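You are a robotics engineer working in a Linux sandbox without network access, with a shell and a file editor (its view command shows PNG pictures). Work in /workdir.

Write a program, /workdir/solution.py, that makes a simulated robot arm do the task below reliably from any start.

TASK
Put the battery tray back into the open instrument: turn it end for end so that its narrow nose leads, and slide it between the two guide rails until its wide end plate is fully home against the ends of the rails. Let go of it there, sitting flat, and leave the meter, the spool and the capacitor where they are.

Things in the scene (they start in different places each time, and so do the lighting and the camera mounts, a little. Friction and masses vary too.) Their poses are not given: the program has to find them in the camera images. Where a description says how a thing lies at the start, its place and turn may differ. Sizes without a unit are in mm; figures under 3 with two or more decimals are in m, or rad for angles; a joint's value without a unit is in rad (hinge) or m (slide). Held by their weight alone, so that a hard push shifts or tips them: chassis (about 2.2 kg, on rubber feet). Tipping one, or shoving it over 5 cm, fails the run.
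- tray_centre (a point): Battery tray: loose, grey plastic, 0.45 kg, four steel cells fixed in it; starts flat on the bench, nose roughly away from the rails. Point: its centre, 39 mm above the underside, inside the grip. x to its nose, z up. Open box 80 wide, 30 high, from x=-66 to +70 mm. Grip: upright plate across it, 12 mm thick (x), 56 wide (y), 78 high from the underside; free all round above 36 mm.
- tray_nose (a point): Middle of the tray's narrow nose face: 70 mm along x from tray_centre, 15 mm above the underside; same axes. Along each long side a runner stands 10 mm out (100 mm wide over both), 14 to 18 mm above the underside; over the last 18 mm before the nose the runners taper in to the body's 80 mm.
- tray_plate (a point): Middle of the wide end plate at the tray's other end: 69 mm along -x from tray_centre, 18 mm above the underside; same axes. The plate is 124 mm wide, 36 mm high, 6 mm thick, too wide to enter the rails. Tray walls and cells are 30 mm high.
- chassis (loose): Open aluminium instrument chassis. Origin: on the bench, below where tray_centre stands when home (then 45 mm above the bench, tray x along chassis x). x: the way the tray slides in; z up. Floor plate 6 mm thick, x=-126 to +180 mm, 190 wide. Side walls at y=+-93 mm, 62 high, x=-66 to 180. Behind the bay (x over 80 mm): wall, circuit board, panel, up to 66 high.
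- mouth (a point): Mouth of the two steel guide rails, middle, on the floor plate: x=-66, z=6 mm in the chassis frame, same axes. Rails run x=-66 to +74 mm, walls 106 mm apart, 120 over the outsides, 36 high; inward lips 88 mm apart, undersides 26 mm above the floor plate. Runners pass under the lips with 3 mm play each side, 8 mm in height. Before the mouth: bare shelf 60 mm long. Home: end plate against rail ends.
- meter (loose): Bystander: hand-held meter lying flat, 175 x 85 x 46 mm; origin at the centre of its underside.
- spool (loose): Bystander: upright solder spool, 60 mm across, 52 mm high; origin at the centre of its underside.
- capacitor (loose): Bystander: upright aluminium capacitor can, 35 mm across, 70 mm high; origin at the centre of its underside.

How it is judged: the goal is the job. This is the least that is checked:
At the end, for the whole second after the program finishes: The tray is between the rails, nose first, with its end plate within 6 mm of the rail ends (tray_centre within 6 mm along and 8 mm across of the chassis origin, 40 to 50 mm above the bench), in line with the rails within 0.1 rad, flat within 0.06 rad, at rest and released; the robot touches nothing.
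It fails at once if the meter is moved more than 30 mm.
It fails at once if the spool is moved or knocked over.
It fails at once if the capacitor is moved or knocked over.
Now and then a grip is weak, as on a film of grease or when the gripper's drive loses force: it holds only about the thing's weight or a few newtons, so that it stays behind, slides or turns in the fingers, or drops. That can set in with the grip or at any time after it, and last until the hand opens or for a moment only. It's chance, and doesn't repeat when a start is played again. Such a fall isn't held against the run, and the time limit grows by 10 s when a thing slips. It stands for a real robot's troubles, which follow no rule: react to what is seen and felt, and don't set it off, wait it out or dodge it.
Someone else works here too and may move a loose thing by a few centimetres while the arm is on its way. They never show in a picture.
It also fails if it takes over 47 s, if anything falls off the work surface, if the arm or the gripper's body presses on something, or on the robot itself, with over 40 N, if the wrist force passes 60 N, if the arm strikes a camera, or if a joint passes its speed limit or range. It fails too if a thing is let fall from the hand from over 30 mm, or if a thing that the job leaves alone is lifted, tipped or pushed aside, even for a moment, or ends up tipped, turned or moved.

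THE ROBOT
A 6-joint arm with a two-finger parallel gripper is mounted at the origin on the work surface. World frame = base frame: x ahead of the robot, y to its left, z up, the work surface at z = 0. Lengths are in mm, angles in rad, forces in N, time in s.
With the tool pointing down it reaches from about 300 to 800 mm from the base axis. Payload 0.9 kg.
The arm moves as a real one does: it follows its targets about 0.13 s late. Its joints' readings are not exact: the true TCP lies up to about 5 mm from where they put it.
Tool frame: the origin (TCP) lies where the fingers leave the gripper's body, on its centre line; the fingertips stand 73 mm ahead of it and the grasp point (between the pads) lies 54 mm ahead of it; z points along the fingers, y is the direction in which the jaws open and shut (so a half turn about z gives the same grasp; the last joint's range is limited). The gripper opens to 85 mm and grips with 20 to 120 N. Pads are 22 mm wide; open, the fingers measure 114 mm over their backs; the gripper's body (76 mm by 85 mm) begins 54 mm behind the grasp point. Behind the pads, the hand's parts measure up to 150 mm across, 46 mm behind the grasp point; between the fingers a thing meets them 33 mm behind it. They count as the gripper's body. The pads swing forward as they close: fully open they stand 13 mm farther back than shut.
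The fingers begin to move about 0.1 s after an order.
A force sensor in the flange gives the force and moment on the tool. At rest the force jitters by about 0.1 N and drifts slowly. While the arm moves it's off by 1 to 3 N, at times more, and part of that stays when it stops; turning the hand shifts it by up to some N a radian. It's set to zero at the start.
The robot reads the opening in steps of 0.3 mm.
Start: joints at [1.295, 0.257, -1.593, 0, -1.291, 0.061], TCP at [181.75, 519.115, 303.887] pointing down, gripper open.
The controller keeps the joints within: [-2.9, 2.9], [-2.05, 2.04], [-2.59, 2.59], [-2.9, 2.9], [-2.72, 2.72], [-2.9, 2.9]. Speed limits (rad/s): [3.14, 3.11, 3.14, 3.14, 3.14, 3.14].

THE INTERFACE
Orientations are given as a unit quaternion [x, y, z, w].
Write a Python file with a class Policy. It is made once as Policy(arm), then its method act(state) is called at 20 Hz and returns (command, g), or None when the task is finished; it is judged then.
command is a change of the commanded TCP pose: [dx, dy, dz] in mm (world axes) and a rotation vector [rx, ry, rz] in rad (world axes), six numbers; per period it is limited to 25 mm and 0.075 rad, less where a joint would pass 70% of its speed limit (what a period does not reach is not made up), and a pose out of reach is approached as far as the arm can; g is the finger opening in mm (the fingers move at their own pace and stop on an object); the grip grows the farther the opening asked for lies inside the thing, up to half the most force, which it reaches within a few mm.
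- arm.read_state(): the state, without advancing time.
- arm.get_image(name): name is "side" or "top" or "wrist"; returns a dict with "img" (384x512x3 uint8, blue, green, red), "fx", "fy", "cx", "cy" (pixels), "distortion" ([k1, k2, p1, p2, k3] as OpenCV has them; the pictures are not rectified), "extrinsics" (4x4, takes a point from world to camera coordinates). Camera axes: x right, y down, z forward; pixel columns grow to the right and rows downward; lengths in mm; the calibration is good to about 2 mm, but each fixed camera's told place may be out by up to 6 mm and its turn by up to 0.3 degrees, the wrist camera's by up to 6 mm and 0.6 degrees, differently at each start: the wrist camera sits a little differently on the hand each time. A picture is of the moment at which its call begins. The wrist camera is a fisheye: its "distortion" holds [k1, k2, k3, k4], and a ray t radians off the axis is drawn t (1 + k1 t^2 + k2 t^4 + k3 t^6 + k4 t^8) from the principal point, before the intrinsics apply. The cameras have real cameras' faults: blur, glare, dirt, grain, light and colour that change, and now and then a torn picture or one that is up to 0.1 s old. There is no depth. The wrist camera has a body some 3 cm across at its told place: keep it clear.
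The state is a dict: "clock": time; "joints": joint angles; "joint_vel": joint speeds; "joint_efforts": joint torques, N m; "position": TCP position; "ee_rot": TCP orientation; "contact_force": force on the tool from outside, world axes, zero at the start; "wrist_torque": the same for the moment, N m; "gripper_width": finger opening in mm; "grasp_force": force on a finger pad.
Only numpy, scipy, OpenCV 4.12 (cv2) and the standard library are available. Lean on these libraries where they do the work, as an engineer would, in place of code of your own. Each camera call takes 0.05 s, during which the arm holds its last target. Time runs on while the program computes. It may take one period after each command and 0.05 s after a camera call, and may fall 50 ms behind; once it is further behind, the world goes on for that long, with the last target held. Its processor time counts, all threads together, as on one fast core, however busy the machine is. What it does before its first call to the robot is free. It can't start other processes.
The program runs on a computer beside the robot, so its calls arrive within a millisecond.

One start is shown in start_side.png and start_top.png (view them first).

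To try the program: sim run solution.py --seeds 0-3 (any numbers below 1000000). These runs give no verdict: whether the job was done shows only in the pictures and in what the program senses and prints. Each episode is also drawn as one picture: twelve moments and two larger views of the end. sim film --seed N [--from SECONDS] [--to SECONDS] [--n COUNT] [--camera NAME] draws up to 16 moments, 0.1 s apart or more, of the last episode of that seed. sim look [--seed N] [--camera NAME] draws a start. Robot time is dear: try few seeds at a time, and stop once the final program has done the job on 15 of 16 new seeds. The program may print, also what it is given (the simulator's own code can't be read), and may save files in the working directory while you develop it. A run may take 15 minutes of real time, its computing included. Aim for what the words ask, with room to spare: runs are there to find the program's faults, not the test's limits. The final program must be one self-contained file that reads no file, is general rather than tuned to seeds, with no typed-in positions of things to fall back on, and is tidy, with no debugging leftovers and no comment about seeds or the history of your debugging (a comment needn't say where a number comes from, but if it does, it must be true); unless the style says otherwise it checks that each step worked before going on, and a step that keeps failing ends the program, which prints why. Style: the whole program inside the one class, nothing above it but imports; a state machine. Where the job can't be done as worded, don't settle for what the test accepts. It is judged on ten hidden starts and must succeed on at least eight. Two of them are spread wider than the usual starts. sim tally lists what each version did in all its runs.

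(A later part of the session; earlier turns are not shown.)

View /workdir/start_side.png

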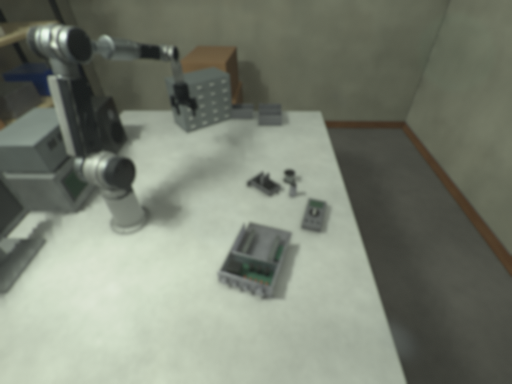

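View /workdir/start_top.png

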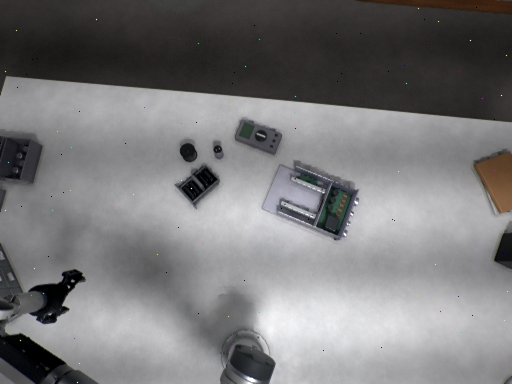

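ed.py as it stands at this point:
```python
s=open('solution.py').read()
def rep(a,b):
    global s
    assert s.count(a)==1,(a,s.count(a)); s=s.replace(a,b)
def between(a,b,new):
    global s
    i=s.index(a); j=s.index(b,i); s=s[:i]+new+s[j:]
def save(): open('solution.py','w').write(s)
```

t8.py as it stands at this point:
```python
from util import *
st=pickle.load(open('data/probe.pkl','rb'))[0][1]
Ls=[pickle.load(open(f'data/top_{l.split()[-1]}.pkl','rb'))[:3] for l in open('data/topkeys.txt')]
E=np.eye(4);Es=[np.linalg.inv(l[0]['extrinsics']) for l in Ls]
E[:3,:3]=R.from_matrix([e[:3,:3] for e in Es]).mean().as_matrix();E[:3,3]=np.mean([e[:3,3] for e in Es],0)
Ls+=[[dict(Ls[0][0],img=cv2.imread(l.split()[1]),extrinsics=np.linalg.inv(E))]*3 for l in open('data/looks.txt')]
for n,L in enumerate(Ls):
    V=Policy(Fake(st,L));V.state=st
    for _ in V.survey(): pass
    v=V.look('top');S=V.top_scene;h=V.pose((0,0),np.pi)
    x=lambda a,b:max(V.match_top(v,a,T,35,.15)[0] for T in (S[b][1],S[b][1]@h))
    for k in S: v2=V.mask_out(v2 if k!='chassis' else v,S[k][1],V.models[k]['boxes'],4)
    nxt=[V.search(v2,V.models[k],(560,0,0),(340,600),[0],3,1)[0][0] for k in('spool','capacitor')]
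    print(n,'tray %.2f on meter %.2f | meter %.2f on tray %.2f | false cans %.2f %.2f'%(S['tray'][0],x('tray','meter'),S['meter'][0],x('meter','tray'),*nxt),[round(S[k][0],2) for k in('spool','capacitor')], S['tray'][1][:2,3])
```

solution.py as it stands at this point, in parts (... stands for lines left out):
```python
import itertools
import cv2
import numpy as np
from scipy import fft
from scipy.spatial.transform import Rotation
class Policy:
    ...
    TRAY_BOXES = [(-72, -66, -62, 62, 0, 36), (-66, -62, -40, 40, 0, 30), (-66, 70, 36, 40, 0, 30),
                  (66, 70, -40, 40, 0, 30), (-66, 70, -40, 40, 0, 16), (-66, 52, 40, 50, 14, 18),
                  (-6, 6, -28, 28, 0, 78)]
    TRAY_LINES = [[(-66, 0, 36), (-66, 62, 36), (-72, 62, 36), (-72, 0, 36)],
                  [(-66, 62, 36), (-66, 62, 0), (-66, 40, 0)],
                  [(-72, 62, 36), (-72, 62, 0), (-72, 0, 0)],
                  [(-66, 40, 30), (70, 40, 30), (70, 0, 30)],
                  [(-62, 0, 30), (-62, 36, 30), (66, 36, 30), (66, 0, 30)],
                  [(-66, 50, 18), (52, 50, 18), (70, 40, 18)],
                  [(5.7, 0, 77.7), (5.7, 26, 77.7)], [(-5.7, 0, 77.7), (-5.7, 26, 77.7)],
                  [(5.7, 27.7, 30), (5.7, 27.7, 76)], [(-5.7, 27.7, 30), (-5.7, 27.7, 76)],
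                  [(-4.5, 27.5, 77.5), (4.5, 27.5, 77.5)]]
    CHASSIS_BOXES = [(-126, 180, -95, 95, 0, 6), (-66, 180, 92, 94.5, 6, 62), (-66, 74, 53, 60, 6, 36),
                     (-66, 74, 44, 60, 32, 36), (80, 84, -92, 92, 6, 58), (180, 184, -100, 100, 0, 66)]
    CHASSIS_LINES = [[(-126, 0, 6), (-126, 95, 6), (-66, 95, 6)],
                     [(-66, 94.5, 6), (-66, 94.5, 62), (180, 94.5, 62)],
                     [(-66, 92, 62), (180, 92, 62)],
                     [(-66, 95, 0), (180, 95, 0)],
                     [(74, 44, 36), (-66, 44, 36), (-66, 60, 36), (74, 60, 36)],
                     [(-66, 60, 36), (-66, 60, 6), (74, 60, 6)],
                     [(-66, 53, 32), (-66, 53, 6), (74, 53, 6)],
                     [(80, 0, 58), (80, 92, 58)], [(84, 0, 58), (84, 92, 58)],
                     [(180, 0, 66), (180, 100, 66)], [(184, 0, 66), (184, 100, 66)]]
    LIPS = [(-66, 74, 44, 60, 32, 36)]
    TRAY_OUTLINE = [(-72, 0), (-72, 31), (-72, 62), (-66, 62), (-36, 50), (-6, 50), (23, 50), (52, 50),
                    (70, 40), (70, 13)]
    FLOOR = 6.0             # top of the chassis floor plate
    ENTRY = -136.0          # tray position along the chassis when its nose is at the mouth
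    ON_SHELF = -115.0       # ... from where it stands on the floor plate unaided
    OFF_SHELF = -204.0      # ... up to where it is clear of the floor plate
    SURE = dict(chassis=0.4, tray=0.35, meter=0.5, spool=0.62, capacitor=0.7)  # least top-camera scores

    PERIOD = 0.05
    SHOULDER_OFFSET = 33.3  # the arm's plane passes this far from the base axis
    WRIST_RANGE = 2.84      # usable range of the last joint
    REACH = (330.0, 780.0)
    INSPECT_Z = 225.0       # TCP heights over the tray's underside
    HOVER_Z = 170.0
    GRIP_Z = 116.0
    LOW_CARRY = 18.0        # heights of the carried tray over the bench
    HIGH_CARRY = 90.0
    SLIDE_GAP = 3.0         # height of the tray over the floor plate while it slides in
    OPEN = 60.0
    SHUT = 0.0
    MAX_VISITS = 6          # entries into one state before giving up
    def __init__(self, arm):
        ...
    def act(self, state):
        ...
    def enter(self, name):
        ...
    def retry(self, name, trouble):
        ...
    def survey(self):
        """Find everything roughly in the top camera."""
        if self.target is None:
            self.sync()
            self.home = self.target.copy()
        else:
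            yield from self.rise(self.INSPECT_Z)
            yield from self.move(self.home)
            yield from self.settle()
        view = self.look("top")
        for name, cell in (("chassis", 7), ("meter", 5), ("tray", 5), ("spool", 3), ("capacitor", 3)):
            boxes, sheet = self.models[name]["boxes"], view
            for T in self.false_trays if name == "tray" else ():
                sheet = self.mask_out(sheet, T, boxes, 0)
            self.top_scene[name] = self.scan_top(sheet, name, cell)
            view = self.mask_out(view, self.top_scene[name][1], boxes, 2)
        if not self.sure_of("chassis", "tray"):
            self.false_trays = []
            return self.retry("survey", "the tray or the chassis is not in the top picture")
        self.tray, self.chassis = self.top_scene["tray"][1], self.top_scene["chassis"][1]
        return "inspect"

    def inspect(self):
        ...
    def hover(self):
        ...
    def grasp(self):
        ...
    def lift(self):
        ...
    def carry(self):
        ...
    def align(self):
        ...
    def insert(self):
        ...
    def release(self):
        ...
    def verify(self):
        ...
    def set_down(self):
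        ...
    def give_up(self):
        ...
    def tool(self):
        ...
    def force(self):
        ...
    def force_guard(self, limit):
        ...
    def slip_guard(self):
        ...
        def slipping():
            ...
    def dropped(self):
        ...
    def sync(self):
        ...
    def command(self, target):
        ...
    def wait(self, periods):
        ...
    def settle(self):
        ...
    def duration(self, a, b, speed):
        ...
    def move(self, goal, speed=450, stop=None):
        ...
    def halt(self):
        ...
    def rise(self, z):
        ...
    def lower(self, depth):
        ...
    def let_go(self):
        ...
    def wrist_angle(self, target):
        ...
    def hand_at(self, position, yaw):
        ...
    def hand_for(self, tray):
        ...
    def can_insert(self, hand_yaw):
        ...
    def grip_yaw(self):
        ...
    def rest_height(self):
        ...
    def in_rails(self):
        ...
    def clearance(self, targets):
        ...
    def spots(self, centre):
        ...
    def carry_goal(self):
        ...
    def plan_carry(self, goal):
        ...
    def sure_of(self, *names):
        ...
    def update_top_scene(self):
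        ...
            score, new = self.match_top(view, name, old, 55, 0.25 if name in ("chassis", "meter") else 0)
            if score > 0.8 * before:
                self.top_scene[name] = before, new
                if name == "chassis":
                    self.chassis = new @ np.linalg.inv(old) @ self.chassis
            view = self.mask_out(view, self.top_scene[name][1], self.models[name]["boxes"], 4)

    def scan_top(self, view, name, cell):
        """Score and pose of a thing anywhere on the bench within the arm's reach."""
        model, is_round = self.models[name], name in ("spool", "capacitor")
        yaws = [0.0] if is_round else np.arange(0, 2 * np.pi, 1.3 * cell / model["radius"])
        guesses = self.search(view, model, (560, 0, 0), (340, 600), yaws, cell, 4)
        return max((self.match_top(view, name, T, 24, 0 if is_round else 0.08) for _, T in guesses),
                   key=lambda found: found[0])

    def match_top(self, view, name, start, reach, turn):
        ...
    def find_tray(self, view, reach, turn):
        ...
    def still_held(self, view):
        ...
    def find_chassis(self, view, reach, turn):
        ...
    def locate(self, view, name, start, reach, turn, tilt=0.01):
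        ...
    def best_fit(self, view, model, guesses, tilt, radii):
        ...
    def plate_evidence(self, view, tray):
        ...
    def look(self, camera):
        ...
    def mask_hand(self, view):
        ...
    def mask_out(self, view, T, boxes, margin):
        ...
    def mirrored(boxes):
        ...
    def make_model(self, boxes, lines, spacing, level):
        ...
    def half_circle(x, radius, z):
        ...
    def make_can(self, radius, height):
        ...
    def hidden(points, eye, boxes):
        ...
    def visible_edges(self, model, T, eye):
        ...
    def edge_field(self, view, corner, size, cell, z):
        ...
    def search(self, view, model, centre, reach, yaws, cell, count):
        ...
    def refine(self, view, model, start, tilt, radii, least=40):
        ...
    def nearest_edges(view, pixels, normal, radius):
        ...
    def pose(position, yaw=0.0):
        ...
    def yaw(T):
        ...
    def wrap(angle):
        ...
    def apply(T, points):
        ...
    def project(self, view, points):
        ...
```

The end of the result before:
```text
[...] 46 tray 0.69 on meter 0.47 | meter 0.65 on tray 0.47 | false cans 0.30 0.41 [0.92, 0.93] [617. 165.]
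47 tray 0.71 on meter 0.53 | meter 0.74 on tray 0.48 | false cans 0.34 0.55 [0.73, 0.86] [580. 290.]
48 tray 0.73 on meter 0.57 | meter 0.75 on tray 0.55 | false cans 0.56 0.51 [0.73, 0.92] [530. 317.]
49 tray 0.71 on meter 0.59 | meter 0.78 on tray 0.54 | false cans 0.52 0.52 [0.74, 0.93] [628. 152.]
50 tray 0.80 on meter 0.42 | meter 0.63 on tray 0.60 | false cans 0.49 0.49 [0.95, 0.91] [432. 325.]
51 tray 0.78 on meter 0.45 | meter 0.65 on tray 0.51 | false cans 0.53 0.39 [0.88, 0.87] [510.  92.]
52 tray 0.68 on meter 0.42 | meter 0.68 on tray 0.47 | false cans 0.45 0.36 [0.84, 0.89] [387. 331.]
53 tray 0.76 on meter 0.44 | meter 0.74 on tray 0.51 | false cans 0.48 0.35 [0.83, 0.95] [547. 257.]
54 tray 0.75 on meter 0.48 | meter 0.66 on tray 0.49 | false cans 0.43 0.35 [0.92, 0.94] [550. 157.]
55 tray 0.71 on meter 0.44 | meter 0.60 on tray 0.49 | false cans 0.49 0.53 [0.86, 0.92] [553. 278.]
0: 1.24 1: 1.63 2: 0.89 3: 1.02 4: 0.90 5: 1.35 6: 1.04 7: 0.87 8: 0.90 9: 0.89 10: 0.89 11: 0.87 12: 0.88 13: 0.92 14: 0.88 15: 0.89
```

```bash
cd /workdir; python3 - <<'E'
from ed import *
between('''        view = self.look("top")
        for name, cell''','''        if not self.sure_of("chassis", "tray")''','''        view, scene = self.scan_in_turn(self.look("top"), {}, "chassis")
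        # From the top, tray and meter look alike: keep the order of search that explains both best.
        view, scene = max((self.scan_in_turn(view, scene, *order) for order in (("tray", "meter"), ("meter", "tray"))),
                          key=lambda result: sum(score for score, _ in result[1].values()))
        _, self.top_scene = self.scan_in_turn(view, scene, "spool", "capacitor")
''')
rep('''        view, scene = max((self.scan_in_turn(view, scene, *order) for order in (("tray", "meter"), ("meter", "tray"))),
''','''        view, scene = max(self.scan_in_turn(view, scene, "tray", "meter"),
                          self.scan_in_turn(view, scene, "meter", "tray"),
''')
between('    def scan_top(','        yaws = [0.0]','''    def scan_in_turn(self, view, scene, *names):
        """Add things to the scene one by one, each masked out of the view once it is found."""
        for name in names:
            scene = {**scene, name: self.scan_top(view, name)}
            view = self.mask_out(view, scene[name][1], self.models[name]["boxes"], 2)
        return view, scene

    def scan_top(self, view, name):
        """Score and pose of a thing anywhere on the bench within the arm's reach."""
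        model, is_round = self.models[name], name in ("spool", "capacitor")
        for T in self.false_trays if name == "tray" else ():
            view = self.mask_out(view, T, model["boxes"], 0)
        cell = 3 if is_round else 7 if name == "chassis" else 5
''')
rep('meter=0.5,','meter=0.45,')
save()
E
OMP_NUM_THREADS=1 python3 t8.py | awk '{print $1,$3,$9,$(NF-1),$NF}' | paste - - - - ; sed -n '/    def set_down/,/def locate/p' solution.py; awk 'length>112' solution.py
```

```text
0 0.70 0.64 [540. 394.]	1 0.75 0.65 [478. 165.]	2 0.74 0.69 [480. 360.]	3 0.74 0.75 [433. 268.]
4 0.71 0.62 [492. 202.]	5 0.74 0.67 [440. 183.]	6 0.70 0.62 [618. 242.]	7 0.75 0.76 [470. 363.]
8 0.76 0.69 [475. 178.]	9 0.70 0.61 [572. 259.]	10 0.73 0.67 [460. 122.]	11 0.67 0.61 [457. 217.]
12 0.78 0.75 [572. 228.]	13 0.65 0.66 [495. 390.]	14 0.73 0.71 [452. 112.]	15 0.75 0.79 [575. 243.]
16 0.68 0.66 [500. 195.]	17 0.78 0.69 [558. 180.]	18 0.71 0.68 [515. 200.]	19 0.77 0.71 [530. 273.]
20 0.67 0.48 [525. 202.]	21 0.72 0.81 [440. 357.]	22 0.73 0.71 [495. 367.]	23 0.72 0.78 [615. 215.]
24 0.70 0.69 [392. 280.]	25 0.69 0.69 [513. 208.]	26 0.75 0.69 [467. 265.]	27 0.71 0.78 [587. 155.]
28 0.71 0.77 [350. 265.]	29 0.74 0.78 [534. 272.]	30 0.75 0.72 [418. 370.]	31 0.67 0.55 [523. 298.]
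32 0.64 0.57 [475. 190.]	33 0.72 0.62 [488. 210.]	34 0.73 0.74 [460. 300.]	35 0.72 0.63 [545. 87.]
36 0.81 0.78 [450. 208.]	37 0.78 0.71 [530. 70.]	38 0.78 0.69 [495. 173.]	39 0.74 0.75 [547. 345.]
40 0.71 0.69 [490. 245.]	41 0.63 0.76 [682. 107.]	42 0.80 0.73 [510. 225.]	43 0.75 0.56 [530. 82.]
44 0.64 0.76 [387. 370.]	45 0.74 0.53 [568. 238.]	46 0.69 0.65 [617. 165.]	47 0.71 0.74 [580. 290.]
48 0.73 0.75 [530. 317.]	49 0.71 0.78 [628. 152.]	50 0.80 0.63 [432. 325.]	51 0.78 0.65 [510. 92.]
52 0.68 0.68 [387. 331.]	53 0.76 0.74 [547. 257.]	54 0.75 0.66 [550. 157.]	55 0.71 0.60 [553. 278.]
    def set_down(self):
        """Stand the tray on the bench or on the floor plate, not astride the edge, and start again."""
        yield from self.settle()
        if not self.dropped():
            x, y = (np.linalg.inv(self.chassis) @ self.tool() @ self.held)[:2, 3]
            clear = self.target + [*self.chassis[:2, 0] * (self.OFF_SHELF - x), 0, 0]
            if self.OFF_SHELF < x < self.ON_SHELF and abs(y) < 150 and self.clearance(clear) > 15:
                yield from self.move(clear, speed=120, stop=self.force_guard(14))
                yield from self.settle()
            yield from self.lower(self.target[2] - self.carry_z + 2)
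        yield from self.let_go()
        return "inspect"

    def give_up(self):
        """Leave the tray standing and the hand clear, and say why."""
        print(f"Giving up; the last trouble was in {self.trouble}.")
        if self.held is not None:
            yield from self.set_down()
        yield from self.rise(self.INSPECT_Z)
        return "done"

    # ------------------------------------------------------------------ motion

    def tool(self):
        T = self.pose(self.state["position"])
        T[:3, :3] = Rotation.from_quat(self.state["ee_rot"]).as_matrix()
        return T

    def force(self):
        return np.array(self.state["contact_force"])

    def force_guard(self, limit):
        """A test that turns true when something pushes the hand sideways or upwards."""
        zero = self.force()
        return lambda: max(np.linalg.norm((self.force() - zero)[:2]), (self.force() - zero)[2]) > limit

    def slip_guard(self):
        """A test that turns true when the grip slackens, the fingers shift or the tray's weight goes."""
        start, unloaded = self.state, []

        def slipping():
            unloaded.append(self.force()[2] - start["contact_force"][2] > 3)
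            return (self.state["grasp_force"] < 0.75 * start["grasp_force"] or sum(unloaded[-5:]) == 5
                    or abs(self.state["gripper_width"] - start["gripper_width"]) > 0.7)
        return slipping

    def dropped(self):
        return self.state["gripper_width"] < 7

    def sync(self):
        """Take the measured pose as the commanded one, with the yaw unwrapped as the joints have it."""
        joints = self.state["joints"]
        turns = joints[0] - joints[5]
        self.target = np.append(self.state["position"], turns + self.wrap(self.yaw(self.tool()) - turns))

    def command(self, target):
        step, self.target = target - self.target, target
        return np.array([*step[:3], 0, 0, step[3]])

    def wait(self, periods):
        for _ in range(periods):
            yield np.zeros(6)

    def settle(self):
        yield from self.wait(4)
        for _ in range(10):
            if np.abs(self.state["joint_vel"]).max() < 0.012:
                break
            yield from self.wait(1)
        if np.linalg.norm(self.state["position"] - self.target[:3]) > 5:
            self.sync()

    def duration(self, a, b, speed):
        """Time for a smooth move, within the limits of speed, acceleration and wrist rate."""
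        distance = np.linalg.norm(b[..., :3] - a[..., :3], axis=-1)
        wrist = np.abs(self.wrist_angle(b) - self.wrist_angle(a))
        turn = np.maximum(np.abs(b[..., 3] - a[..., 3]), 0.75 * wrist)
        return np.maximum(distance / speed, turn / 1.4) + np.minimum(0.4, 0.1 * np.sqrt(distance + 100 * turn))

    def move(self, goal, speed=450, stop=None):
        """Move in a straight line. Returns True if stop() cut the move short."""
        start, goal = self.target.copy(), np.array(goal, float)
        periods = max(1, int(np.ceil(self.duration(start, goal, speed) / self.PERIOD)))
        t = np.arange(periods) + 0.5
        rate = np.sin(np.pi / 2 * np.minimum(np.minimum(t, periods - t) / 8, 1)) ** 2
        for share in np.cumsum(rate) / rate.sum():
            if stop and stop():
                yield from self.halt()
                return True
            yield self.command(start + share * (goal - start))
        return False

    def halt(self):
        """Take back the part of the command that the arm has not yet followed."""
        here = self.target.copy()
        here[:3] += np.clip(self.state["position"] - here[:3], -12, 12)
        yield self.command(here)

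    def rise(self, z):
        if self.target[2] < z - 1:
            yield from self.move([*self.target[:2], z, self.target[3]], speed=250)

    def lower(self, depth):
        """Go down by up to depth, until the tray's weight is taken from below."""
        bottom, weight = self.target[2] - depth, self.force()[2]
        while self.target[2] > bottom and self.force()[2] - weight < 3.5:
            step = np.clip(0.15 * (self.target[2] - bottom - 16), 0.55, 4)
            yield self.command(self.target - (0, 0, step, 0))
        yield from self.halt()

    def let_go(self):
        if self.held is not None:
            self.tray = self.tool() @ self.held
            z = self.chassis[2, 3] + self.rest_height()
            self.tray = self.pose([*self.tray[:2, 3], z], self.yaw(self.tray))
        self.held, self.opening = None, self.OPEN
        for _ in range(25):
            if self.state["gripper_width"] > self.OPEN - 15:
                break
            yield from self.wait(1)

    # ------------------------------------------------------------------ planning

    def wrist_angle(self, target):
        """Angle of the last joint for hand targets (x, y, z, yaw)."""
        x, y = target[..., 0], target[..., 1]
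        return np.arctan2(y, x) + np.arcsin(self.SHOULDER_OFFSET / np.hypot(x, y)) - target[..., 3]

    def hand_at(self, position, yaw):
        """Hand target with the yaw wound so that the last joint is within half a turn."""
        target = np.append(position, yaw)
        angle = self.wrist_angle(target)
        target[3] += angle - self.wrap(angle)
        return target

    def hand_for(self, tray):
        """Hand target that puts the gripped tray at the given pose."""
        tool = self.tool()
        now = tool @ self.held
        turn = self.wrap(self.yaw(tray) - self.yaw(now))
        position = tray[:3, 3] + self.apply(self.pose((0, 0), turn), tool[:3, 3] - now[:3, 3])
        return self.hand_at(position + self.target[:3] - tool[:3, 3], self.target[3] + turn)

    def can_insert(self, hand_yaw):
        """Whether the wrist can keep this yaw all the way along the rails."""
        start = self.hand_at(self.apply(self.chassis, np.array([self.ENTRY - 50, 0, 0])), hand_yaw)
        end = np.append(self.chassis[:3, 3], start[3])
        return max(abs(self.wrist_angle(start)), abs(self.wrist_angle(end))) < self.WRIST_RANGE - 0.05

    def grip_yaw(self):
        """Of the two ways round to grip the plate, the one with which the wrist can finish the job."""
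        options = []
        for side in (np.pi / 2, -np.pi / 2):
            grip = self.hand_at(self.tray[:3, 3], self.yaw(self.tray) + side)
            end = self.hand_at(self.chassis[:3, 3], self.yaw(self.chassis) + side)
            options.append((abs(self.wrist_angle(grip)) > self.WRIST_RANGE, not self.can_insert(end[3]),
                            abs(grip[3] - self.target[3]) + 2 * abs(end[3] - grip[3]), grip[3]))
        return min(options)[-1]

    def rest_height(self):
        """Height of what the tray stands on: the chassis floor or the bench."""
        x, y = (np.linalg.inv(self.chassis) @ self.tray)[:2, 3]
        return np.interp(x, (self.OFF_SHELF, self.ON_SHELF), (0, self.FLOOR)) * (abs(y) < 130)

    def in_rails(self):
        offset = np.linalg.inv(self.chassis) @ self.tray
        return offset[0, 3] > self.ENTRY - 10 and abs(offset[1, 3]) < 15 and abs(self.yaw(offset)) < 0.2

    def clearance(self, targets):
        """Distance from the gripped tray to the nearest other thing, for hand targets (..., 4)."""
        outline = np.array([(x, side * y, 0) for x, y in self.TRAY_OUTLINE for side in (1, -1)], float)
        outline = self.apply(self.held, outline) @ (1, -1j, 0)
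        points = (targets @ (1, 1j, 0, 0))[..., None] + np.exp(1j * targets[..., 3:]) * outline
        nearest = np.inf
        for name, middle, half, radius in (("chassis", 62, (128, 95), 0), ("meter", 0, (88, 43), 0),
                                           ("spool", 0, (0, 0), 30), ("capacitor", 0, (0, 0), 18)):
            T = self.chassis if name == "chassis" else self.top_scene[name][1]
            local = (points - complex(*T[:2, 3])) * np.exp(-1j * self.yaw(T)) - middle
            dx, dy = np.abs(local.real) - half[0], np.abs(local.imag) - half[1]
            distance = np.hypot(np.maximum(dx, 0), np.maximum(dy, 0)) + np.minimum(np.maximum(dx, dy), 0)
            nearest = np.minimum(nearest, distance.min(-1) - radius)
        return nearest

    def spots(self, centre):
        """Hand targets on a grid round the given one, all within reach."""
        steps = np.arange(-180, 181, 30)
        spots = centre + [(dx, dy, 0, 0) for dx in steps for dy in steps]
        radius = np.hypot(spots[:, 0], spots[:, 1])
        return spots[(radius > self.REACH[0]) & (radius < self.REACH[1])]

    def carry_goal(self):
        """Where to carry the tray, and whether that is in front of the rails or a place to regrip."""
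        goals = np.array([self.hand_for(self.chassis @ self.pose((self.ENTRY - gap, 0)))
                          for gap in (45, 30, 20)])
        goals[:, 2] = self.carry_z + self.LOW_CARRY
        if self.can_insert(goals[0, 3]):
            return goals[np.minimum(self.clearance(goals), 20).argmax()], True
        turn = np.clip(self.wrap(goals[0, 3] - self.target[3]), -1.4, 1.4)
        front = np.array([*self.apply(self.chassis, np.array([self.OFF_SHELF - 40, 0, 0]))[:2],
                          goals[0, 2], self.target[3] + turn])
        spots = self.spots(front)
        cost = (np.linalg.norm(spots - front, axis=1)
                + 10 * np.maximum(85 - self.clearance(spots), 0)
                + 1e4 * (np.abs(self.wrist_angle(spots)) > self.WRIST_RANGE))
        return spots[cost.argmin()], False

    def plan_carry(self, goal):
        """Waypoints to goal: just above the bench round the other things, or over them if need be."""
        start, spots = self.target, self.spots(self.target)
        routes = []
        for before, after in ((0, 0), (0, 1), (0.15, 0.15), (0.5, 0.5), (1, 1)):
            route = np.stack(np.broadcast_arrays(start, spots, spots, goal), axis=1)
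            route[:, 1:3, 3] = start[3] + np.array([before, after]) * (goal[3] - start[3])
            routes.append(route)
        routes = np.concatenate(routes)
        a, b = routes[:, :-1], routes[:, 1:]
        shares = np.array([0.06, 0.15, 0.3, 0.45, 0.6, 0.75, 0.88, 1])[:, None]
        samples = a[:, :, None] + shares * (b - a)[:, :, None]
        room = self.clearance(samples)
        times = self.duration(a, b, 260)
        tight = np.clip(self.clearance(np.array([start, goal])).min() - 2, 10, 25)
        cramped = room.min((1, 2)) < tight
        overturned = np.abs(self.wrist_angle(samples)).max((1, 2)) > self.WRIST_RANGE + 0.03
        cost = times.sum(1) + (times * np.mean(np.maximum(60 - room, 0) ** 2, axis=2)).sum(1) / 300
        best = np.argmin(cost + 1e3 * cramped + 1e6 * overturned)
        if cramped[best] or not self.sure_of("meter", "spool", "capacitor"):
            routes[best, :, 2] = self.carry_z + self.HIGH_CARRY
            return [*routes[best], goal]
        return routes[best, 1:]

    # ------------------------------------------------------------------ finding things

    def sure_of(self, *names):
        return all(self.top_scene[name][0] > self.SURE[name] for name in names)

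    def update_top_scene(self):
        """Follow anything that has been moved since the survey and that the arm does not hide."""
        view = self.mask_out(self.look("top"), self.tray, self.models["tray"]["boxes"], 4)
        for name in ("chassis", "meter", "spool", "capacitor"):
            before, old = self.top_scene[name]
            score, new = self.match_top(view, name, old, 55, 0.25 if name in ("chassis", "meter") else 0)
            if score > 0.8 * before:
                self.top_scene[name] = before, new
                if name == "chassis":
                    self.chassis = new @ np.linalg.inv(old) @ self.chassis
            view = self.mask_out(view, self.top_scene[name][1], self.models[name]["boxes"], 4)

    def scan_in_turn(self, view, scene, *names):
        """Add things to the scene one by one, each masked out of the view once it is found."""
        for name in names:
            scene = {**scene, name: self.scan_top(view, name)}
            view = self.mask_out(view, scene[name][1], self.models[name]["boxes"], 2)
        return view, scene

    def scan_top(self, view, name):
        """Score and pose of a thing anywhere on the bench within the arm's reach."""
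        model, is_round = self.models[name], name in ("spool", "capacitor")
        for T in self.false_trays if name == "tray" else ():
            view = self.mask_out(view, T, model["boxes"], 0)
        cell = 3 if is_round else 7 if name == "chassis" else 5
        yaws = [0.0] if is_round else np.arange(0, 2 * np.pi, 1.3 * cell / model["radius"])
        guesses = self.search(view, model, (560, 0, 0), (340, 600), yaws, cell, 4)
        return max((self.match_top(view, name, T, 24, 0 if is_round else 0.08) for _, T in guesses),
                   key=lambda found: found[0])

    def match_top(self, view, name, start, reach, turn):
        yaws = self.yaw(start) + np.linspace(-turn, turn, 2 * round(turn / 0.04) + 1)
        return self.search(view, self.models[name], start[:3, 3], reach, yaws, 3, 1)[0]

    def find_tray(self, view, reach, turn):
        """Measure the standing tray, trying it both ways round."""
        first = self.locate(view, "tray", self.tray, reach, turn)
        turned = self.locate(view, "tray", first[1] @ self.pose((0, 0), np.pi), 12, 0.04)
        score, tray = max(first, turned, key=lambda fit: fit[0] + 0.5 * self.plate_evidence(view, fit[1]))
        if score > 0.48:
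            self.tray_score, self.tray = score, tray
        return score > 0.48

    def still_held(self, view):
        """Measure the tray in the hand, and tell whether it sits as it did."""
        if self.dropped():
            return False
        self.tray = expected = self.tool() @ self.held
        score, tray = max((self.locate(view, "tray", expected @ self.pose((0, 0, -sag)), 12, 0, tilt=0.04)
                           for sag in (0, 9, 18)), key=lambda fit: fit[0])
        if score < 0.7 * self.tray_score:
            return False
        slip = np.linalg.inv(expected) @ tray
        self.tray, self.held = tray, np.linalg.inv(self.tool()) @ tray
        self.carry_z -= slip[2, 3]
        return np.linalg.norm(slip[:3, 3]) < 4.5 and np.hypot(*slip[:2, 2]) < 0.06

    def find_chassis(self, view, reach, turn):
        """Measure the chassis; a second pass makes up for the parallax of a far-off first guess."""
        view = self.mask_out(view, self.tray, self.models["tray"]["boxes"], 2)
        first = self.locate(view, "chassis", self.chassis, reach, turn)
        level = self.pose([*first[1][:2, 3], self.chassis[2, 3]], self.yaw(first[1]))
        score, chassis = max(first, self.locate(view, "chassis", level, 22, 0.08), key=lambda fit: fit[0])
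        if score > 0.33:
            self.chassis = chassis
        return score > 0.33

    def locate(self, view, name, start, reach, turn, tilt=0.01):
```

```bash
cd /workdir; python3 - <<'E'
from ed import *
between('''        bottom, weight = self.target[2] - depth''','''        yield from self.halt()

    def let_go''','''        bottom, weight = self.target[2] - depth, self.force()[2]
        while (left := self.target[2] - bottom) > 0:
            if self.force()[2] - weight > (3.5 if left < 22 else 9):  # the reading is rougher at speed
                break
            yield self.command(self.target - (0, 0, np.clip(0.15 * (left - 16), 0.55, 4), 0))
''')
rep('''        if np.linalg.norm(self.state["position"] - self.target[:3]) > 5:
            self.sync()''','''        if (np.linalg.norm(self.state["position"] - self.target[:3]) > 5
                or abs(self.wrap(self.yaw(self.tool()) - self.target[3])) > 0.04):
            self.sync()''')
rep('''    def settle(self):
''','''    def settle(self):
        """Wait until the arm is at rest, and note if it fell short of its target."""
''')
save()
E
sim run solution.py --seeds 1000-1003 | tee -a final.log
```

```text
seed 1000: ran (19.22 s, 1.72 s of it while the program computed)
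  peaks (forces smoothed over 0.04 s; joint_speed as a share of its limit): {'wrist_N': 10.92, 'joint_speed': 0.29}; upsets: ['tray was moved 30 mm at 1.8 s']
  printed:
    The tray is home, 0.6 mm from the rail ends.
seed 1001: ran (20.31 s, 2.31 s of it while the program computed)
  peaks (forces smoothed over 0.04 s; joint_speed as a share of its limit): {'wrist_N': 11.5, 'joint_speed': 0.57}; upsets: ['tray was moved 31 mm at 1.9 s']
  printed:
    The tray is home, 0.6 mm from the rail ends.
seed 1002: ran (23.8 s, 2.9 s of it while the program computed)
  peaks (forces smoothed over 0.04 s; joint_speed as a share of its limit): {'wrist_N': 11.8, 'joint_speed': 0.42}
  printed:
    The tray is home, 0.3 mm from the rail ends.
seed 1003: ran (21.24 s, 2.34 s of it while the program computed)
  peaks (forces smoothed over 0.04 s; joint_speed as a share of its limit): {'wrist_N': 10.32, 'joint_speed': 0.26}; upsets: ['tray was moved 34 mm at 1.8 s']
  printed:
    The tray is home, 0.3 mm from the rail ends.
seed 1000 drawn, picture: /workdir/pics/film_34_1000.png
seed 1001 drawn, picture: /workdir/pics/film_34_1001.png
seed 1002 drawn, picture: /workdir/pics/film_34_1002.png
seed 1003 drawn, picture: /workdir/pics/film_34_1003.png
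4 run
```

```bash
cd /workdir; sim run solution.py --seeds 1004-1009 | tee -a final.log | grep -v drawn
```

```text
seed 1004: ran (27.81 s, 2.16 s of it while the program computed)
  peaks (forces smoothed over 0.04 s; joint_speed as a share of its limit): {'wrist_N': 16.11, 'joint_speed': 0.44}; upsets: ['tray was moved 32 mm at 2.2 s']
  printed:
    8.0 s, lift: the tray did not come up with the hand
    The tray is home, 0.5 mm from the rail ends.
seed 1005: ran (30.96 s, 2.31 s of it while the program computed)
  peaks (forces smoothed over 0.04 s; joint_speed as a share of its limit): {'wrist_N': 16.61, 'joint_speed': 0.56}
  printed:
    The tray is home, 0.6 mm from the rail ends.
seed 1006: ran (18.88 s, 1.83 s of it while the program computed)
  peaks (forces smoothed over 0.04 s; joint_speed as a share of its limit): {'wrist_N': 11.72, 'joint_speed': 0.32}; upsets: ['tray was moved 27 mm at 2.1 s']
  printed:
    The tray is home, 0.2 mm from the rail ends.
seed 1007: ran (19.67 s, 1.97 s of it while the program computed)
  peaks (forces smoothed over 0.04 s; joint_speed as a share of its limit): {'wrist_N': 9.99, 'joint_speed': 0.25}; upsets: ['tray was moved 19 mm at 1.9 s']
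  printed:
    The tray is home, 0.2 mm from the rail ends.
seed 1008: ran (19.26 s, 1.81 s of it while the program computed)
  peaks (forces smoothed over 0.04 s; joint_speed as a share of its limit): {'wrist_N': 10.99, 'joint_speed': 0.31}; upsets: ['tray was moved 19 mm at 1.7 s']
  printed:
    The tray is home, 0.6 mm from the rail ends.
seed 1009: ran (31.38 s, 2.03 s of it while the program computed)
  peaks (forces smoothed over 0.04 s; joint_speed as a share of its limit): {'wrist_N': 12.31, 'joint_speed': 0.51}; upsets: ['tray was moved 32 mm at 2.1 s']
  printed:
    The tray is home, 0.2 mm from the rail ends.
6 run
```

```bash
cd /workdir; sim run solution.py --seeds 1010-1015 | tee -a final.log | grep -v drawn; sim tally | tail -4; python3 - <<'E'
import cv2,numpy as np,re
fs=re.findall(r'picture: (\S+)',open('final.log').read())
ims=[]
for f in fs:
    im=cv2.resize(cv2.imread(f)[675:],None,fx=.62,fy=.62,interpolation=cv2.INTER_AREA); cv2.putText(im,f[-8:-4],(150,25),0,.8,(0,0,255),2); ims.append(im)
ims+=[0*ims[0]]*2
cv2.imwrite('m.png',np.vstack([np.hstack(ims[i:i+3]) for i in range(0,18,3)]))
E
sim film --seed 1004 --from 6.4 --to 9.4 --n 12 --camera wrist
```

View /workdir/m.png

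```text
seed 1010: ran (19.98 s, 1.98 s of it while the program computed)
  peaks (forces smoothed over 0.04 s; joint_speed as a share of its limit): {'wrist_N': 12.75, 'joint_speed': 0.4}
  printed:
    The tray is home, 0.7 mm from the rail ends.
seed 1011: ran (23.12 s, 2.02 s of it while the program computed)
  peaks (forces smoothed over 0.04 s; joint_speed as a share of its limit): {'wrist_N': 13.77, 'joint_speed': 0.42}; upsets: ['tray was moved 32 mm at 3.1 s']
  printed:
    The tray is home, 0.6 mm from the rail ends.
seed 1012: ran (20.53 s, 1.73 s of it while the program computed)
  peaks (forces smoothed over 0.04 s; joint_speed as a share of its limit): {'wrist_N': 10.55, 'joint_speed': 0.59}
  printed:
    The tray is home, 0.1 mm from the rail ends.
seed 1013: ran (32.14 s, 2.39 s of it while the program computed)
  peaks (forces smoothed over 0.04 s; joint_speed as a share of its limit): {'wrist_N': 12.85, 'joint_speed': 0.46}; upsets: ['tray was moved 30 mm at 2.2 s']
  printed:
    The tray is home, 0.1 mm from the rail ends.
seed 1014: ran (20.6 s, 2.1 s of it while the program computed)
  peaks (forces smoothed over 0.04 s; joint_speed as a share of its limit): {'wrist_N': 14.79, 'joint_speed': 0.29}
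  printed:
    The tray is home, 0.0 mm from the rail ends.
seed 1015: ran (26.71 s, 1.96 s of it while the program computed)
  peaks (forces smoothed over 0.04 s; joint_speed as a share of its limit): {'wrist_N': 10.31, 'joint_speed': 0.22}; upsets: ['tray was moved 29 mm at 2.1 s']
  printed:
    7.1 s, lift: the tray did not come up with the hand
    The tray is home, 0.2 mm from the rail ends.
6 run
version 4, dev.py: 4 runs, on seeds 0,6,9,13; peak wrist force 14 N, highest fall 0 mm, largest shift of a thing to be left alone 0 mm
version 5, dev.py: 4 runs, on seeds 9,23,41,49; peak wrist force 25 N, highest fall 0 mm, largest shift of a thing to be left alone 0 mm
version 6, dev_inject.py: 4 runs, on seeds 0-3; peak wrist force 21 N, highest fall 66 mm, largest shift of a thing to be left alone 0 mm
version 7, solution.py as it stands: 16 runs, on seeds 1000-1015; peak wrist force 17 N, highest fall 0 mm, largest shift of a thing to be left alone 0 mm
picture: /workdir/pics/part_0_1004.png
```

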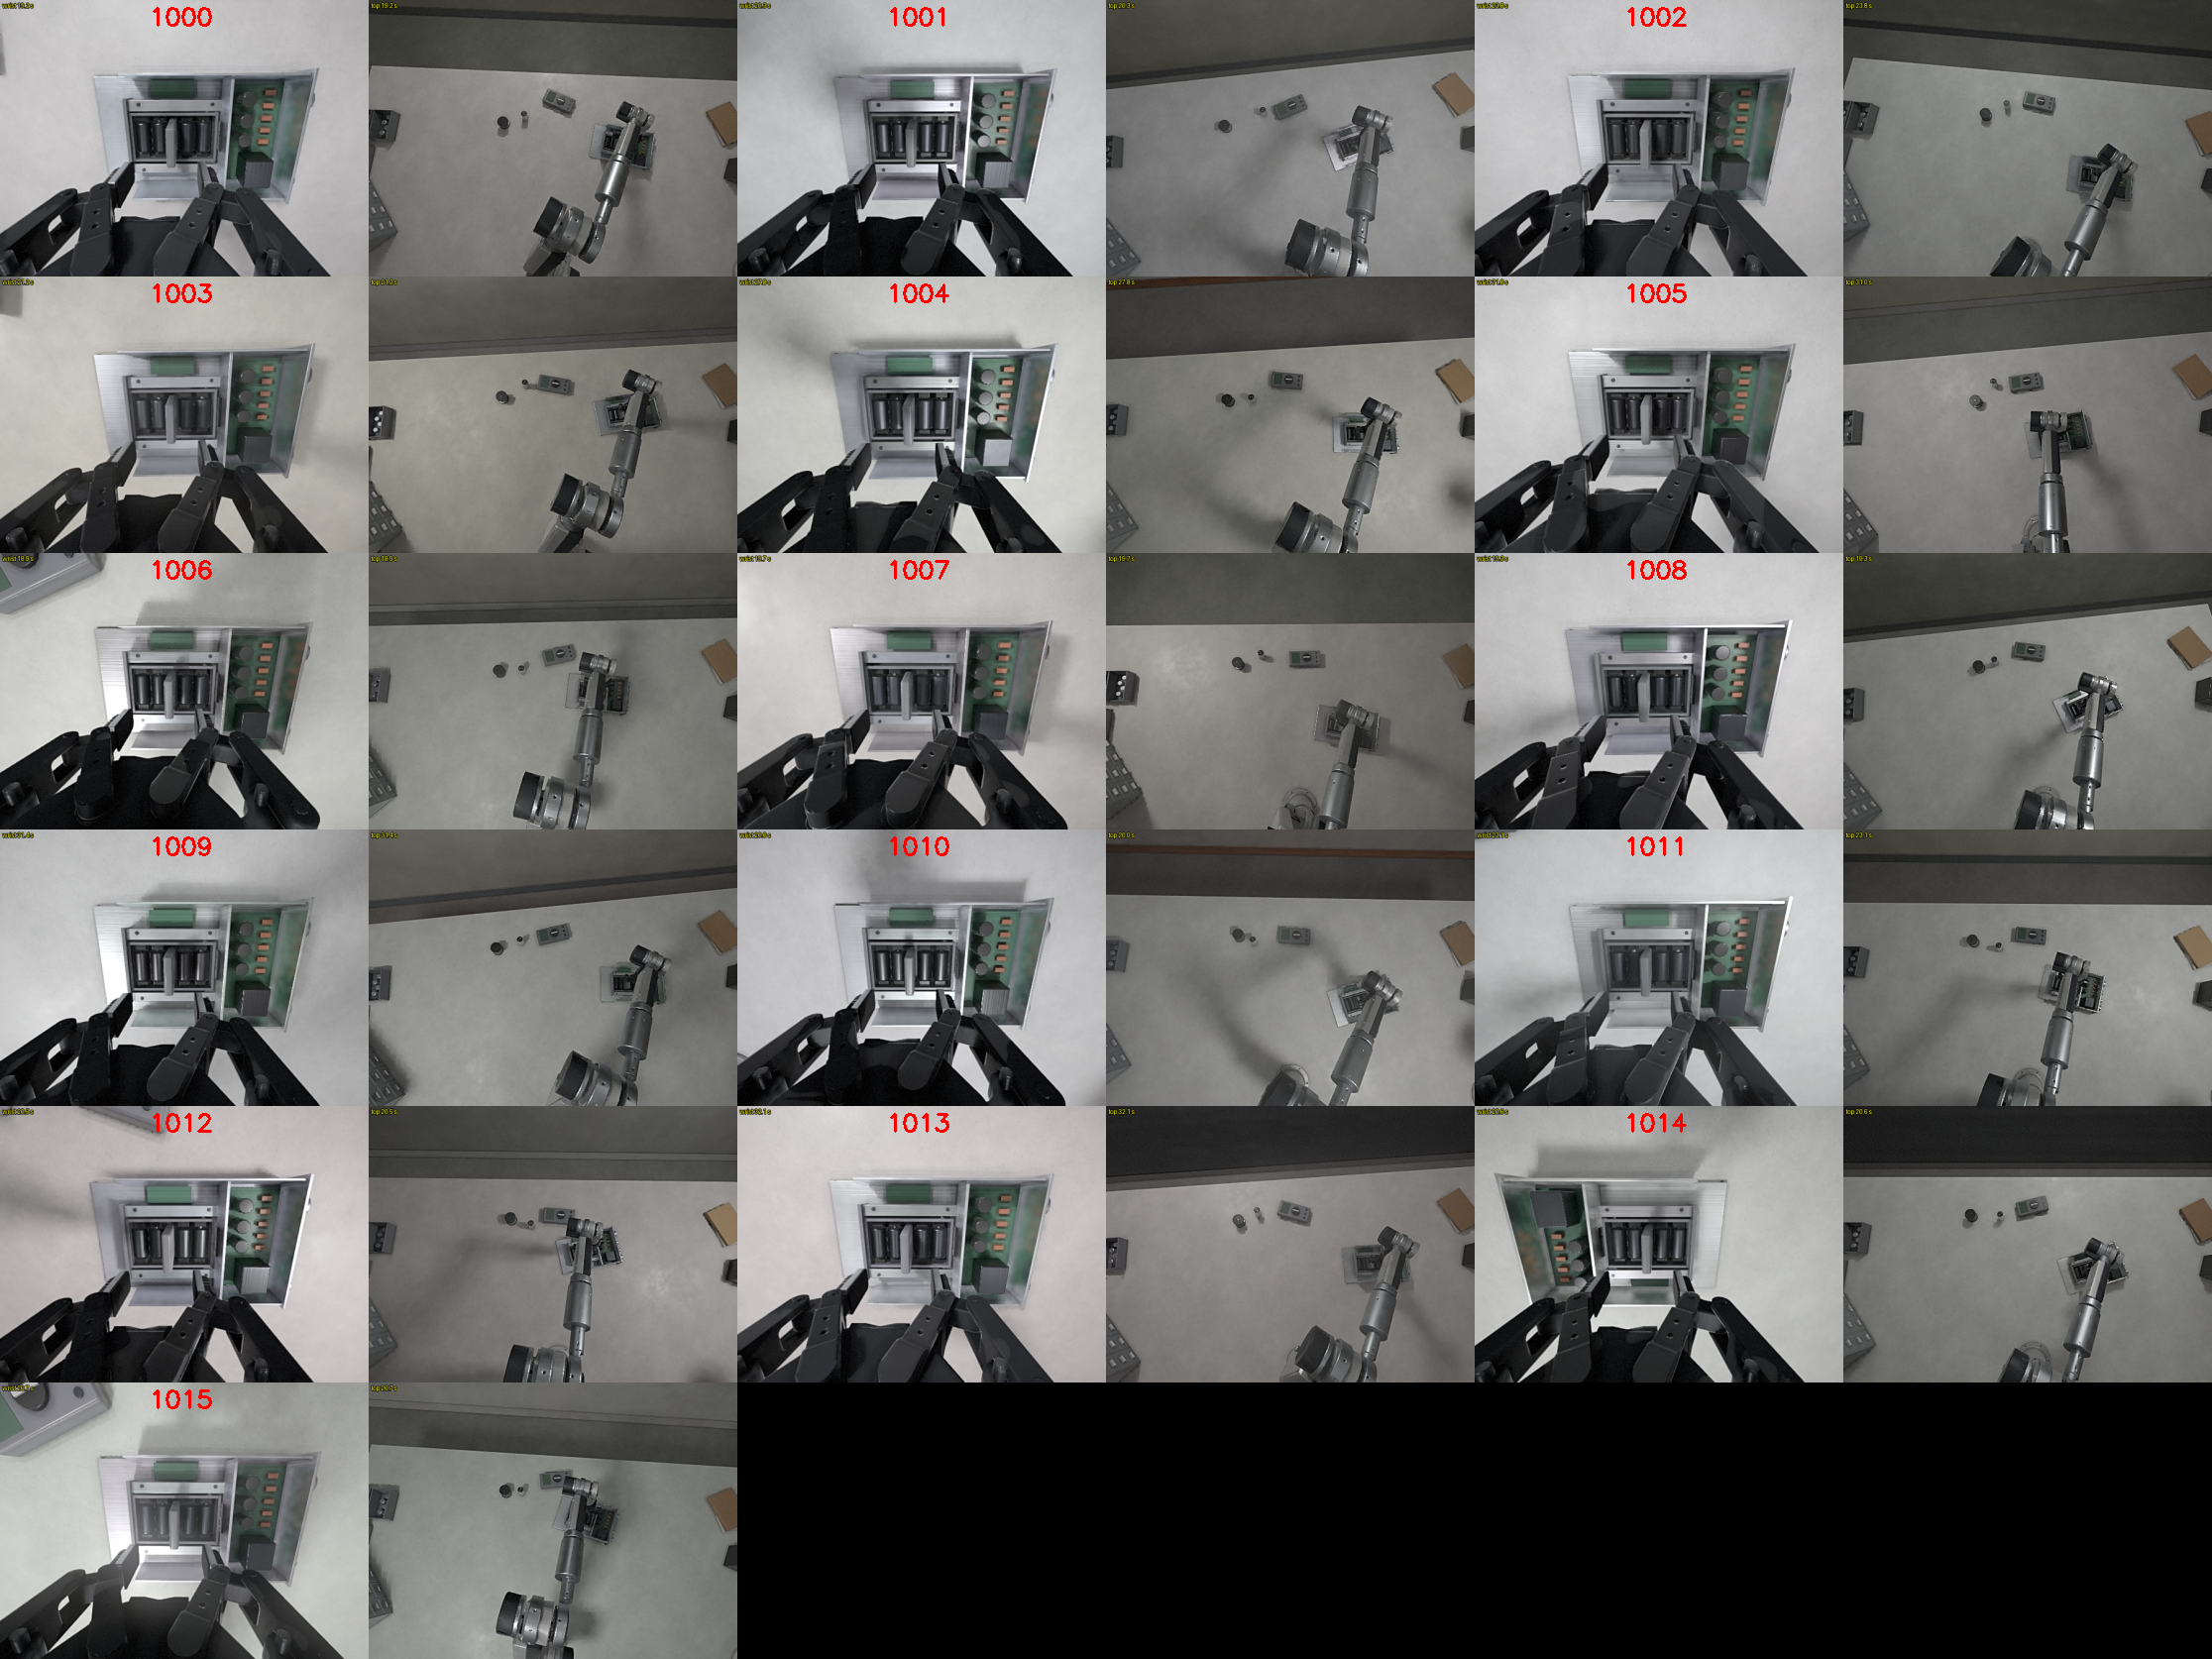

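```bash
cd /workdir; sim film --seed 1004 --from 6.5 --to 8.0 --n 4 --camera wrist; cp pics/part_0_1004.png a.png; sim film --seed 1015 --from 5.6 --to 7.1 --n 4 --camera wrist; ls -t pics | head -3; python3 -c "
import cv2,numpy as np,glob,os
f=[max(glob.glob(f'pics/part_*_{s}.png'),key=os.path.getmtime) for s in (1004,1015)]
cv2.imwrite('m.png',np.vstack([cv2.imread(x) for x in f]))"; rm a.png; sed -n 1,24p solution.py; grep -n -i -E "seed|debug|pickle|open\(" solution.py; wc -l solution.py
```

View /workdir/m.png

```text
picture: /workdir/pics/part_1_1004.png
picture: /workdir/pics/part_2_1015.png
part_2_1015.png
part_1_1004.png
part_0_1004.png
import itertools

import cv2
import numpy as np
from scipy import fft
from scipy.spatial.transform import Rotation


class Policy:
    """Puts the battery tray back between the rails of the instrument.

    A state machine: survey > inspect > hover > grasp > lift > carry > align > insert > release >
    verify, with set_down to let go of the tray and grip it anew. Each state is a generator that yields
    one command per period and returns the name of the next state.

    Things are found by matching 3-D edge models to the pictures: roughly in the top camera, finely
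    in the wrist camera. Tray and rails are measured in the same wrist picture, so that the errors of
    the camera mount and of the joints cancel. Poses are 4x4 matrices whose origin is on the thing's
    underside. The hand points down throughout; its target is (x, y, z, yaw).
    """

    # Solid boxes (x0, x1, y0, y1, z0, z1) and edges (polylines); both are also mirrored in y.
    TRAY_BOXES = [(-72, -66, -62, 62, 0, 36), (-66, -62, -40, 40, 0, 30), (-66, 70, 36, 40, 0, 30),
                  (66, 70, -40, 40, 0, 30), (-66, 70, -40, 40, 0, 16), (-66, 52, 40, 50, 14, 18),
816 solution.py
```

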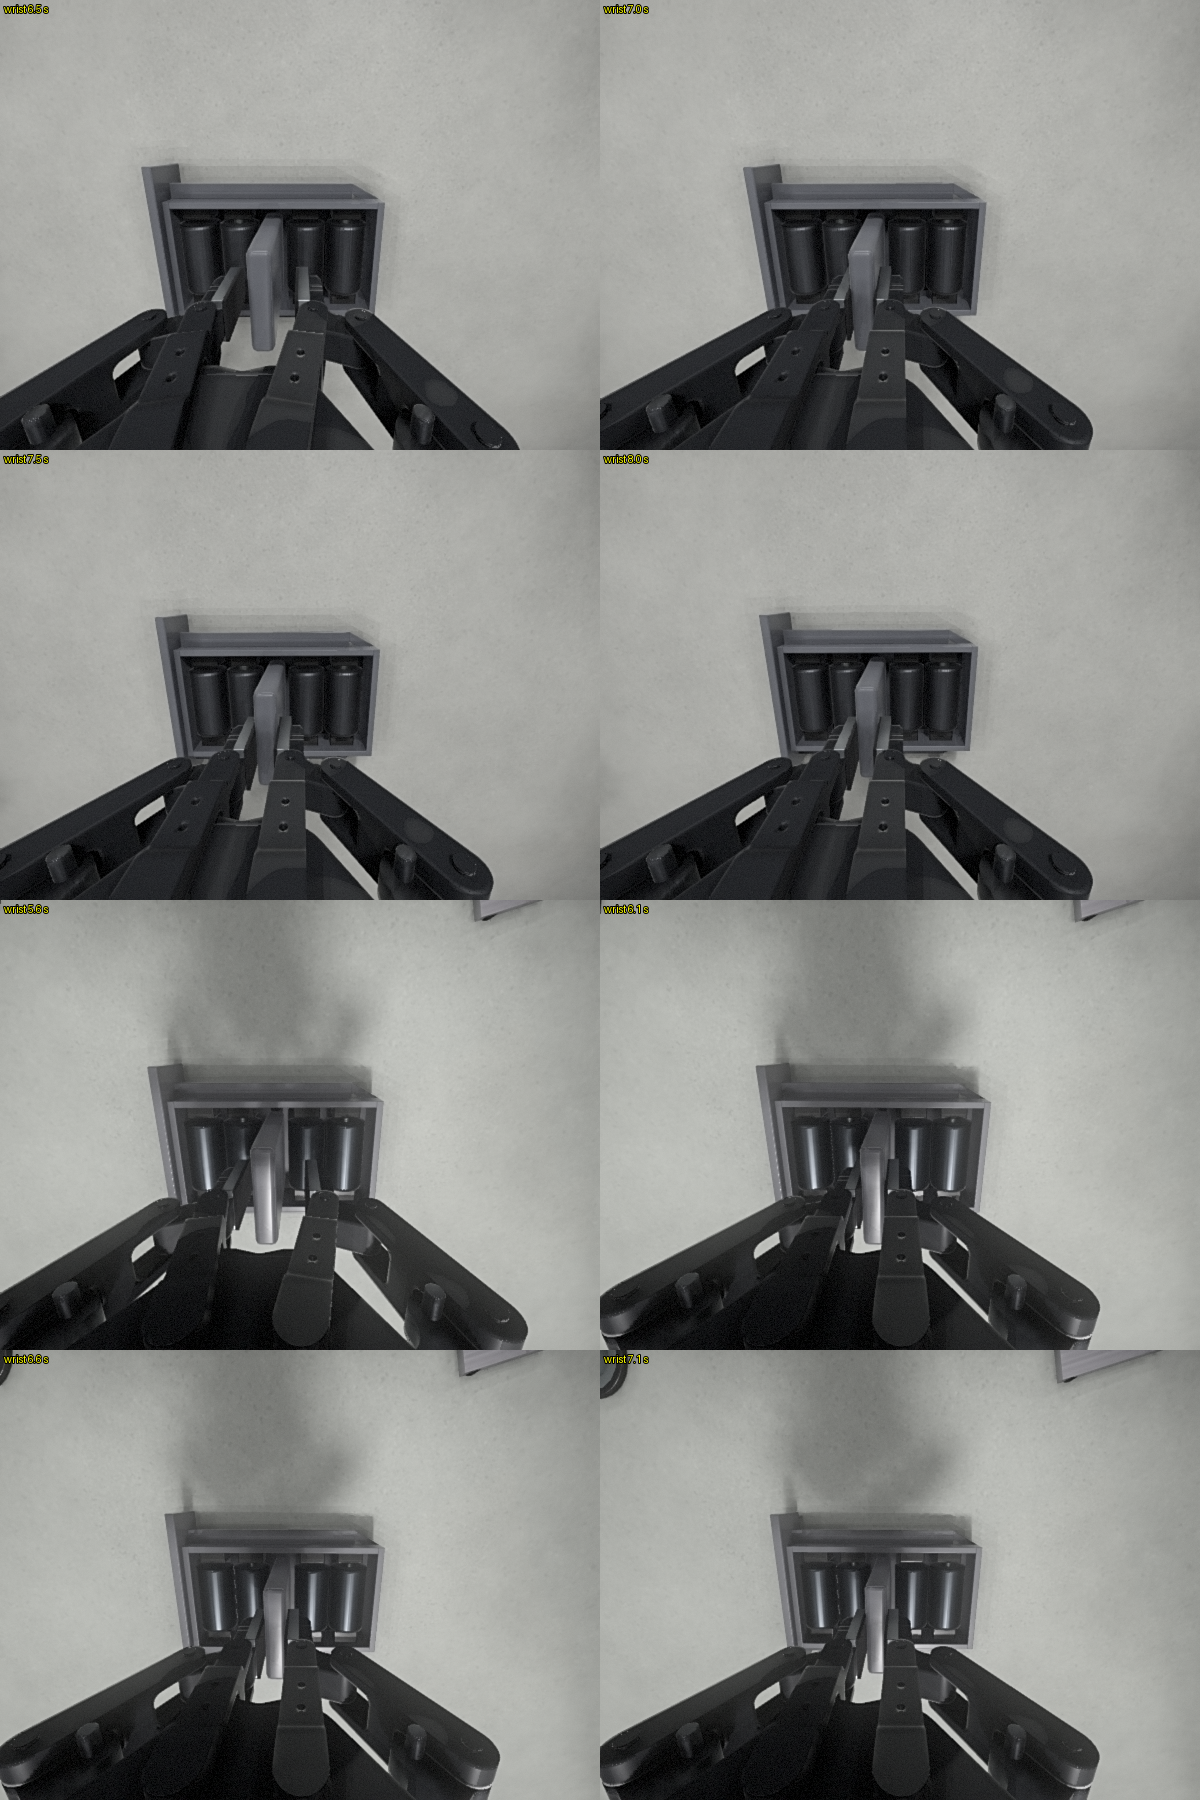

